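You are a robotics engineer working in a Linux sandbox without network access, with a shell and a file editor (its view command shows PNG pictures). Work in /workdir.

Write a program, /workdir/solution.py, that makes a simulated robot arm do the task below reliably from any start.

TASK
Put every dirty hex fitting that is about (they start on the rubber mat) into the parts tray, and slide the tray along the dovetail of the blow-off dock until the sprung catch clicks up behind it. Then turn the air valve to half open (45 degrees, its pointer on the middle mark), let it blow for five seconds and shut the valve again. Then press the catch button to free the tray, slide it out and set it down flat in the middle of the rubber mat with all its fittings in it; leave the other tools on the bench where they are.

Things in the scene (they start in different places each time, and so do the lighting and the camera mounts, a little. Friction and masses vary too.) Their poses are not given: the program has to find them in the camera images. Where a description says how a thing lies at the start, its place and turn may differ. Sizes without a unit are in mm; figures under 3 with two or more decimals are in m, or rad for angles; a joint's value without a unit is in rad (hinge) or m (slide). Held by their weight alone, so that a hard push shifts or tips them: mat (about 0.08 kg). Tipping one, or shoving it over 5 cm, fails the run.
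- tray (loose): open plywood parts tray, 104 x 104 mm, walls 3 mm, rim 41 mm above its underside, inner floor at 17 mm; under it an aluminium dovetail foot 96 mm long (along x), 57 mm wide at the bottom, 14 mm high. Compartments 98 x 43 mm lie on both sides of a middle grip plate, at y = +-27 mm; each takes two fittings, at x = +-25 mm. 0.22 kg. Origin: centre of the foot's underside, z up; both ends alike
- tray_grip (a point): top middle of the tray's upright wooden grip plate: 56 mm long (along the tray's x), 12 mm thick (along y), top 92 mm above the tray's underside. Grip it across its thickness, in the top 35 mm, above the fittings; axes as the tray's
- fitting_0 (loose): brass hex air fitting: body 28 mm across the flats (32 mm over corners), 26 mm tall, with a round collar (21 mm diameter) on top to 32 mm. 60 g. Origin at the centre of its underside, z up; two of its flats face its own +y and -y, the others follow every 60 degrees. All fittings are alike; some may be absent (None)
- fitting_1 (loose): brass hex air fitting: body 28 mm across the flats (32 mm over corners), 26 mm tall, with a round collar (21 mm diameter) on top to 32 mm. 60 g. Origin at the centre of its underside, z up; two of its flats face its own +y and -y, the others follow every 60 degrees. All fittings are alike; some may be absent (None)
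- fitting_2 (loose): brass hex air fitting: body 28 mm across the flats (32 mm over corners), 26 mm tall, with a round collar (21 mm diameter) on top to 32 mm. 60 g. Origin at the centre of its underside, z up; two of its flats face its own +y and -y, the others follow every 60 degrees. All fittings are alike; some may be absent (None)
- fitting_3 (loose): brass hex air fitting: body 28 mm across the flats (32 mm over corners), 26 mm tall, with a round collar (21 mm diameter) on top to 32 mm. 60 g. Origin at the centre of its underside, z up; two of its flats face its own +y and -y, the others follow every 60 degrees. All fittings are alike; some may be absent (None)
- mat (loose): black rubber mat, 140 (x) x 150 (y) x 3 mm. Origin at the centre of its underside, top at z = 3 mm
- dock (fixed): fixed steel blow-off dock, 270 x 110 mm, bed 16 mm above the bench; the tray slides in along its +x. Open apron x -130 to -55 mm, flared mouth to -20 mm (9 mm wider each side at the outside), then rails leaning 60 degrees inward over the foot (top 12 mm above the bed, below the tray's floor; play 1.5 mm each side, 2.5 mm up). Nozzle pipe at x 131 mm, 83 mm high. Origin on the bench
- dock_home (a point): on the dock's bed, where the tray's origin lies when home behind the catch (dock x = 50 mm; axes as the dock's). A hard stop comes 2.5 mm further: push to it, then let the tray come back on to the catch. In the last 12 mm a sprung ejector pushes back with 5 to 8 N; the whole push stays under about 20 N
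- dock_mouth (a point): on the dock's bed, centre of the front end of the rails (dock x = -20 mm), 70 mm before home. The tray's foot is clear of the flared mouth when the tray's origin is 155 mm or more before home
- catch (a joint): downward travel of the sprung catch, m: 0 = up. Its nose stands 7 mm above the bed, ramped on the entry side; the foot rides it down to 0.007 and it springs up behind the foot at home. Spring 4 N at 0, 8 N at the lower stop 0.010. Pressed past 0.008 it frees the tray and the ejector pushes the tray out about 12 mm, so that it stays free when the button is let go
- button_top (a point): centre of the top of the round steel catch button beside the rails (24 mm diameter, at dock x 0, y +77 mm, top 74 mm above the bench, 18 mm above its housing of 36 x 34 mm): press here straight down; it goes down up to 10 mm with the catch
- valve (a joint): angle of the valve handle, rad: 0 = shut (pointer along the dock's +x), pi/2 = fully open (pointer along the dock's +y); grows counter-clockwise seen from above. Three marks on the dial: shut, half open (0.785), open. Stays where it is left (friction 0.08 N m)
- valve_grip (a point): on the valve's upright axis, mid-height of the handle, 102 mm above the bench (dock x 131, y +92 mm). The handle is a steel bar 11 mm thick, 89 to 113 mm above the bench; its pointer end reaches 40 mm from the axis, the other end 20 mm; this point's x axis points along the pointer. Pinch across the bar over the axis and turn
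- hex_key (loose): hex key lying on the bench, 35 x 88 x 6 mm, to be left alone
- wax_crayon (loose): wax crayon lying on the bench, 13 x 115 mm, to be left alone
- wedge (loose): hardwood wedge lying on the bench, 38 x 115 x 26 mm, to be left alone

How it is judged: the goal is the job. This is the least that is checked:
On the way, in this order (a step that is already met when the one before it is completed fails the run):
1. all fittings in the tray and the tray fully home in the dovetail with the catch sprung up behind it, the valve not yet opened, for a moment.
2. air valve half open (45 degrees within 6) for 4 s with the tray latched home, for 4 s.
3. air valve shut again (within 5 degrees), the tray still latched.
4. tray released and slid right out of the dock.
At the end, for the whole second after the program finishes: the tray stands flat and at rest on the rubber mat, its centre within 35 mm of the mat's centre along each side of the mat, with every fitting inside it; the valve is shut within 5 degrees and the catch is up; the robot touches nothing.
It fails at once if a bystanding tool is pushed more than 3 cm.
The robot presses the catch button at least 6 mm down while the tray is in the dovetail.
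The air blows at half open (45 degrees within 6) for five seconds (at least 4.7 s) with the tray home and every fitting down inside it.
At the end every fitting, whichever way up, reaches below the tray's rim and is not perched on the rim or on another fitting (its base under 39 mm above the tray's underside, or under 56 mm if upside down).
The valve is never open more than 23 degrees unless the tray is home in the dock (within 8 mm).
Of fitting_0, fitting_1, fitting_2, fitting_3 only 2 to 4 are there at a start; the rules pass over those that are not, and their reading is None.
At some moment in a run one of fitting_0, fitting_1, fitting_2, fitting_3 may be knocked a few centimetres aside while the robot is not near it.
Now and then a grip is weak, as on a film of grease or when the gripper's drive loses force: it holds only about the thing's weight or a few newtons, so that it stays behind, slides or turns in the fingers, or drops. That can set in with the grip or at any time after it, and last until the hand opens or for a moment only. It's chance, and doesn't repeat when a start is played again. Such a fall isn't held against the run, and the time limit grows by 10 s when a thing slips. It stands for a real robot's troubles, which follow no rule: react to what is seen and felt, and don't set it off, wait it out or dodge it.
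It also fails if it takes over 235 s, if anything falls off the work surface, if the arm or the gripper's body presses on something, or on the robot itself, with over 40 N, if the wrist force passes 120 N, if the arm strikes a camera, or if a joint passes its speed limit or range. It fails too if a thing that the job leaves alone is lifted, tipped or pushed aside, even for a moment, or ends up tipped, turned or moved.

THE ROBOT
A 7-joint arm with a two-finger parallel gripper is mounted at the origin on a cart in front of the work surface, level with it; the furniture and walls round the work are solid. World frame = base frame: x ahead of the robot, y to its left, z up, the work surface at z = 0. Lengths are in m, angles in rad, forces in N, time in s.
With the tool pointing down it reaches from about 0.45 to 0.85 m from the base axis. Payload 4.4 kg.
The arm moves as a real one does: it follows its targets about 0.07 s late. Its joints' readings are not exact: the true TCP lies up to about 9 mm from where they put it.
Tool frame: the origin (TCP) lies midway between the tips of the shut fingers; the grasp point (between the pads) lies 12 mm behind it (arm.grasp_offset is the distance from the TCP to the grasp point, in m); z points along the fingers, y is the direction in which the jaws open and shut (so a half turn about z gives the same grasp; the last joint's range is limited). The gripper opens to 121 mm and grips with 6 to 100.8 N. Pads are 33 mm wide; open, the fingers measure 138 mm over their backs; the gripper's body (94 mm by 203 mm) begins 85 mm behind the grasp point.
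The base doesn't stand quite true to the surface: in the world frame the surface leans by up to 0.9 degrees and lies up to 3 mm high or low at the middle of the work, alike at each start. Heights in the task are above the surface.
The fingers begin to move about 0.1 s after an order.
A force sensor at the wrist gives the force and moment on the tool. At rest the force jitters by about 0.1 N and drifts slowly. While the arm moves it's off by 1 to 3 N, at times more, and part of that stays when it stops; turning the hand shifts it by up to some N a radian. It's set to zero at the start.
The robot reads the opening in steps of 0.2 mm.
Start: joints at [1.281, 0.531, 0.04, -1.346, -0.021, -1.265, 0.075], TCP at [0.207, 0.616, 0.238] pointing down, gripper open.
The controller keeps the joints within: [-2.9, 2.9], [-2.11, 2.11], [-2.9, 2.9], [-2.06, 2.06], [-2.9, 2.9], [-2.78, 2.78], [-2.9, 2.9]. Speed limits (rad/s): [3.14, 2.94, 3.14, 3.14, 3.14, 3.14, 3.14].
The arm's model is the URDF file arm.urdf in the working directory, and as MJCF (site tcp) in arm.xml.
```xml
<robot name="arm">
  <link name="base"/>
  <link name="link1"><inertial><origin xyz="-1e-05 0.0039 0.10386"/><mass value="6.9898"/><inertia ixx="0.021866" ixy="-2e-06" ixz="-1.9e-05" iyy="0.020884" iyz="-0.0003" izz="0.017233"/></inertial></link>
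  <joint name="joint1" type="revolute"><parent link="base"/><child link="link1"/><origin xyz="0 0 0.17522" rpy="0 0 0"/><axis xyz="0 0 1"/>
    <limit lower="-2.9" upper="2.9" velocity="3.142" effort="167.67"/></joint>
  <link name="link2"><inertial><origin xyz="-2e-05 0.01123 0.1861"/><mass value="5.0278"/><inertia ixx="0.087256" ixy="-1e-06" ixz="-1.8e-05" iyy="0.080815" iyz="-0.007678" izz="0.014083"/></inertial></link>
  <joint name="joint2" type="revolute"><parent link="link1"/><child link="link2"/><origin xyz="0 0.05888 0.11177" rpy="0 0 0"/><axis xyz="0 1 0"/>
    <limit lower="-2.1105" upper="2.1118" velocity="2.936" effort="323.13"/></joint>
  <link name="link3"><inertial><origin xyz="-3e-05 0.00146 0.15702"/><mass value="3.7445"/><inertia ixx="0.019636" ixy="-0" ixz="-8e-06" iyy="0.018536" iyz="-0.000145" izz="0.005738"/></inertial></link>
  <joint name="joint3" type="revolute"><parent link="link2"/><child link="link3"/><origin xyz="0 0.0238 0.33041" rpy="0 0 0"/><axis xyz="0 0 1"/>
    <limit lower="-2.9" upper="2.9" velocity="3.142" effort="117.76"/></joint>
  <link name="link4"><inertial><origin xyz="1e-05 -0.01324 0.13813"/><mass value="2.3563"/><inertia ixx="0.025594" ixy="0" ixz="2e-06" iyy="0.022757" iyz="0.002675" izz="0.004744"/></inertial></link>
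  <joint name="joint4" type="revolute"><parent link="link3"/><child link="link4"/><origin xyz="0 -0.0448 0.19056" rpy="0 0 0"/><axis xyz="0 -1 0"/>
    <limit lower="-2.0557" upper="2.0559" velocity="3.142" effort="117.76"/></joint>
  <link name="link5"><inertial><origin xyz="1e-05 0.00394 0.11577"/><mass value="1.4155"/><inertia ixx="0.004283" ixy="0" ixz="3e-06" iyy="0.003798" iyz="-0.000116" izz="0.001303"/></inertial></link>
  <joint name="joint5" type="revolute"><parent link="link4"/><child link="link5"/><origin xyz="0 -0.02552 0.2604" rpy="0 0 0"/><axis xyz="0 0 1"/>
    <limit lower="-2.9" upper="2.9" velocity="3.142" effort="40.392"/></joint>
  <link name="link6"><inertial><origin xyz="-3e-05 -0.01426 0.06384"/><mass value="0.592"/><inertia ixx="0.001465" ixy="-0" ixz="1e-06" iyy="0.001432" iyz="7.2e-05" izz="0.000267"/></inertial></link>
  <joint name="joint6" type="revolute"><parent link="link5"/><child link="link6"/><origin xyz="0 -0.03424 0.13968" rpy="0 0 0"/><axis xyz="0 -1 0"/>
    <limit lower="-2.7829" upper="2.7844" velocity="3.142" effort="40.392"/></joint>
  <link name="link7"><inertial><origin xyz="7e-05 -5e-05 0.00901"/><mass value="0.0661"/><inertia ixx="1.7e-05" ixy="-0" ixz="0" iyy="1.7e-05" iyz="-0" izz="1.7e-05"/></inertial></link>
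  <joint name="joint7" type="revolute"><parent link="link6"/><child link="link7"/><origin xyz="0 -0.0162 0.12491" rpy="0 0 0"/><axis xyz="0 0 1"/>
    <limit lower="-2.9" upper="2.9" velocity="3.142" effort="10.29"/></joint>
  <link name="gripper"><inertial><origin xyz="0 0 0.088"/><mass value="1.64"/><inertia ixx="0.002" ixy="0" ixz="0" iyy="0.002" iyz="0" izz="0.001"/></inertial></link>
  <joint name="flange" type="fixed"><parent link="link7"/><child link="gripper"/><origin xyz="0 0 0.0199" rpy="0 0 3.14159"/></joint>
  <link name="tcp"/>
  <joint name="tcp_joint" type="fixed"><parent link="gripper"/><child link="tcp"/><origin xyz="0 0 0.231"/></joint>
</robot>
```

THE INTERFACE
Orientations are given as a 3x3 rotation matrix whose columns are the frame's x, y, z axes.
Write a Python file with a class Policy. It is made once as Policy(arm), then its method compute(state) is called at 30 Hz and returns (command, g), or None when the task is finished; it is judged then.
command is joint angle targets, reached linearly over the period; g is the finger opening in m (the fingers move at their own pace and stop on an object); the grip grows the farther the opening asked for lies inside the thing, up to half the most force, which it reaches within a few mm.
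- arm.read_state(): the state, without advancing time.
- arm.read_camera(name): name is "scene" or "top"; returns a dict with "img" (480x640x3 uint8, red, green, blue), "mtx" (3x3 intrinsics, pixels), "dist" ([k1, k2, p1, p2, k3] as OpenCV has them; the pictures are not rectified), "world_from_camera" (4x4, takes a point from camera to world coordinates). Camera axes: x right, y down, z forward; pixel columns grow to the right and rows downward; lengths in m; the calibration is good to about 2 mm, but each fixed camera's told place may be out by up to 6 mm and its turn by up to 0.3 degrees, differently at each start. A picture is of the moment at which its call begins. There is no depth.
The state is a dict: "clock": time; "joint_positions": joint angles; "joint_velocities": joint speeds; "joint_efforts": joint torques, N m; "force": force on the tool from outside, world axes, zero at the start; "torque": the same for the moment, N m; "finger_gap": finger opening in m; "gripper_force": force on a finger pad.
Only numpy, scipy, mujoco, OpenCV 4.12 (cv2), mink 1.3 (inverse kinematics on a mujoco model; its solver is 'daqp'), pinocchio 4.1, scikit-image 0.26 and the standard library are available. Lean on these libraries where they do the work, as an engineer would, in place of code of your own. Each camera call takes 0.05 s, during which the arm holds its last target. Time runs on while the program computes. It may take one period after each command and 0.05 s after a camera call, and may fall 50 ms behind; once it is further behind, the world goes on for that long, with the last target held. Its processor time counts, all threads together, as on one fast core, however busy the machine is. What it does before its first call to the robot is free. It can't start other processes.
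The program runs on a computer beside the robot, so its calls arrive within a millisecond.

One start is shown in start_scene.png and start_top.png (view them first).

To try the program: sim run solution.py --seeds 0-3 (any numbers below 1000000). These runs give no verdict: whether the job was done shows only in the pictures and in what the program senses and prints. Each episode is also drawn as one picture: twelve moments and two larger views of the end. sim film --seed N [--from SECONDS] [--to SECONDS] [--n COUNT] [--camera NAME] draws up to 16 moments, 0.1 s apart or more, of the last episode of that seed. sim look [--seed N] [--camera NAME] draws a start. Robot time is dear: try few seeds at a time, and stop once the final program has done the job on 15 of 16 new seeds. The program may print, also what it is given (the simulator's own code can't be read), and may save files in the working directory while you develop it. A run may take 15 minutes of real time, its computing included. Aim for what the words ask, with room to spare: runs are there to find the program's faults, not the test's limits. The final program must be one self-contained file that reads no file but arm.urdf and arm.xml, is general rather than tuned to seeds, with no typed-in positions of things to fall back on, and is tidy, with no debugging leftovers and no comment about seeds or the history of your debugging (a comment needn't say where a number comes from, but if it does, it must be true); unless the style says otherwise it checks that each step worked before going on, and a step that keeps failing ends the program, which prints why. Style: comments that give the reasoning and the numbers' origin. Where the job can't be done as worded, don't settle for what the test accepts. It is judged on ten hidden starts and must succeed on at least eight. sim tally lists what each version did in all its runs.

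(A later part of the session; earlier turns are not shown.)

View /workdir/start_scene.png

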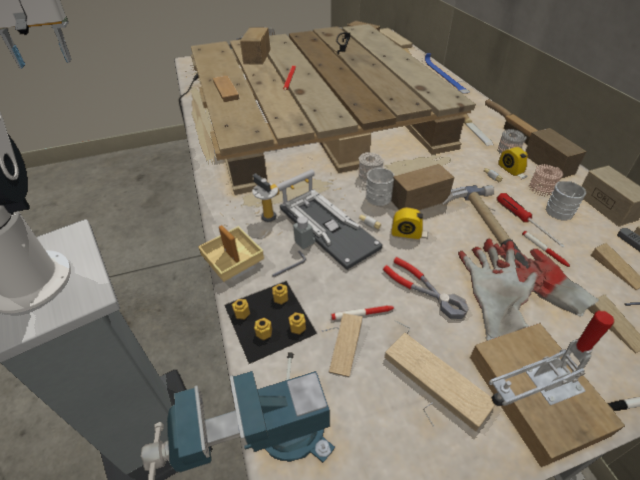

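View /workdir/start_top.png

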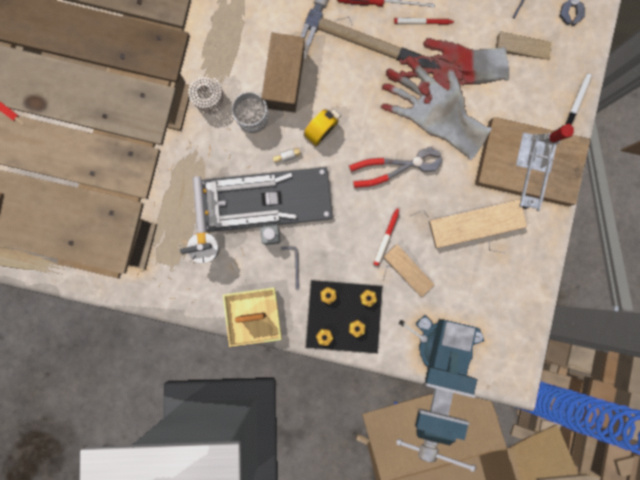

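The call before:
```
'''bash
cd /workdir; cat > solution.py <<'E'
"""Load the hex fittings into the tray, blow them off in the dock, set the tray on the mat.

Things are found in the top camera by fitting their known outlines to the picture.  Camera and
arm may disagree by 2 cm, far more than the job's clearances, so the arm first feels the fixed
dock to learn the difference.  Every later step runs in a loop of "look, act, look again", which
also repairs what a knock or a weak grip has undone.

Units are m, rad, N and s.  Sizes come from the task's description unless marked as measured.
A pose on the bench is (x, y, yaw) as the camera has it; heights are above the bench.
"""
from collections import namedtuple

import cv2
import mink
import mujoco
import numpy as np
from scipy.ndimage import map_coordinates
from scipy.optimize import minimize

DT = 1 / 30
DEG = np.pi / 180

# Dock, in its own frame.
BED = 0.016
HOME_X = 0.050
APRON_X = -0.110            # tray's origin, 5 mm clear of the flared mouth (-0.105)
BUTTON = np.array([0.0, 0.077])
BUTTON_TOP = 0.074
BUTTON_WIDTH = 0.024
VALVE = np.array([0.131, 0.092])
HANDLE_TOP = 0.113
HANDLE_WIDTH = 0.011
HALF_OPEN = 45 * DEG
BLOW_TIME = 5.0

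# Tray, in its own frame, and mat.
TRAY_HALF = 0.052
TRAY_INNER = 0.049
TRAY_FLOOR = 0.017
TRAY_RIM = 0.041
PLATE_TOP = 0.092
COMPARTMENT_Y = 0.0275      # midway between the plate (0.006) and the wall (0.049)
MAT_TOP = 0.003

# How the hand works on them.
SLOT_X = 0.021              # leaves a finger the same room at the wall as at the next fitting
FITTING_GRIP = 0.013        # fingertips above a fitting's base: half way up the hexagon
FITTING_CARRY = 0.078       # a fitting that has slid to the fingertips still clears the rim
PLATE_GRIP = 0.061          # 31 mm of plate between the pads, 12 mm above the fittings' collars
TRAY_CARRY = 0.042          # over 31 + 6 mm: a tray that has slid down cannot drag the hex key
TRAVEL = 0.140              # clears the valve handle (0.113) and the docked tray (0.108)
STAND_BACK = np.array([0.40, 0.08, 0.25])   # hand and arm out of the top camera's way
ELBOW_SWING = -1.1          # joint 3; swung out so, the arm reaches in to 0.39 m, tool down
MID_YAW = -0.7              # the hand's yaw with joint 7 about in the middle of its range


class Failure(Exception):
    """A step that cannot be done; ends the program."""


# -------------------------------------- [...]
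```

View /workdir/pics/o.png

```text
0 1.28 0.32 4 [ 640.4 -220.3   83. ] [ 407.3 -182.3   62.9] valve 3.5 lvl 0.53 c 59 74 0.18 plate [ 0.9 -1.5] btn [ 1.3 -0.7] [1, 1, 1, 1] [  9. 236.]
1 1.25 0.27 3 [ 635.5 -144.3   95.9] [ 420.4 -142.6   91.7] valve 4.5 lvl 0.58 c 50 70 0.21 plate [-1.8 -0.9] btn [-0.1 -1.7] [1, 1, 1] [ 24. 214.]
2 1.28 0.26 2 [ 645.6 -178.3   83.5] [ 432.4 -109.5  104.4] valve 2.5 lvl 0.55 c 50 82 0.20 plate [ 0.4 -0.9] btn [-0.1 -0.7] [1, 1] [ 44. 220.]
3 1.24 0.25 2 [ 647.  -158.8   94.7] [ 443.2 -138.7   93.7] valve 5.5 lvl 0.53 c 55 77 0.21 plate [-1.9 -0.3] btn [ 0.3 -1.7] [1, 1] [ 37. 201.]
4 1.26 0.30 3 [ 647.3 -167.9   83.8] [ 409.8 -133.2   88.2] valve 5.5 lvl 0.50 c 61 79 0.19 plate [-1.8 -1.4] btn [ 0.9 -1.9] [1, 1, 1] [  9. 240.]
5 1.27 0.23 2 [ 647.7 -157.4   86.8] [ 407.3 -116.3   75.5] valve 0.0 lvl 0.51 c 63 81 0.21 plate [-2.5 -2.1] btn [-0.1 -1.6] [1, 1] [ 27. 242.]
6 1.23 0.28 3 [ 641.  -177.5   88.2] [453.9 -87.8 109.4] valve 3.0 lvl 0.46 c 50 64 0.17 plate [-1.8  0.2] btn [ 0.5 -1.4] [1, 1, 1] [ 84. 190.]
7 1.27 0.24 3 [ 645.  -152.8   86.2] [ 414.8 -160.5   78.3] valve 9.0 lvl 0.50 c 57 72 0.19 plate [-0.9 -1.4] btn [ 0.5 -0.9] [1, 1, 1] [-23. 229.]
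8 1.19 0.29 3 [ 633.7 -151.8   93.7] [432.4 -45.6  76.9] valve 1.0 lvl 0.53 c 62 80 0.20 plate [-2.1 -1.4] btn [ 0.4 -1.2] [1, 1, 1] [119. 194.]
9 1.29 0.26 2 [ 646.8 -192.3   93.5] [ 416.1 -201.7   66.3] valve 9.5 lvl 0.51 c 61 78 0.18 plate [ 0.2 -1.2] btn [ 0.  -1.2] [1, 1] [  5. 231.]
10 1.27 0.29 4 [ 653.3 -178.3   85. ] [ 437.2 -132.8   81.3] valve 2.5 lvl 0.52 c 51 67 0.18 plate [-1.5 -0.3] btn [ 0.2 -1.5] [1, 1, 1, 1] [ 26. 219.]
11 1.23 0.27 4 [ 620.  -170.3   83.3] [ 431.6 -113.8   90.8] valve 5.5 lvl 0.55 c 52 72 0.21 plate [-0.9 -0.6] btn [ 0.2 -1.3] [1, 1, 1, 1] [ 34. 194.]
```

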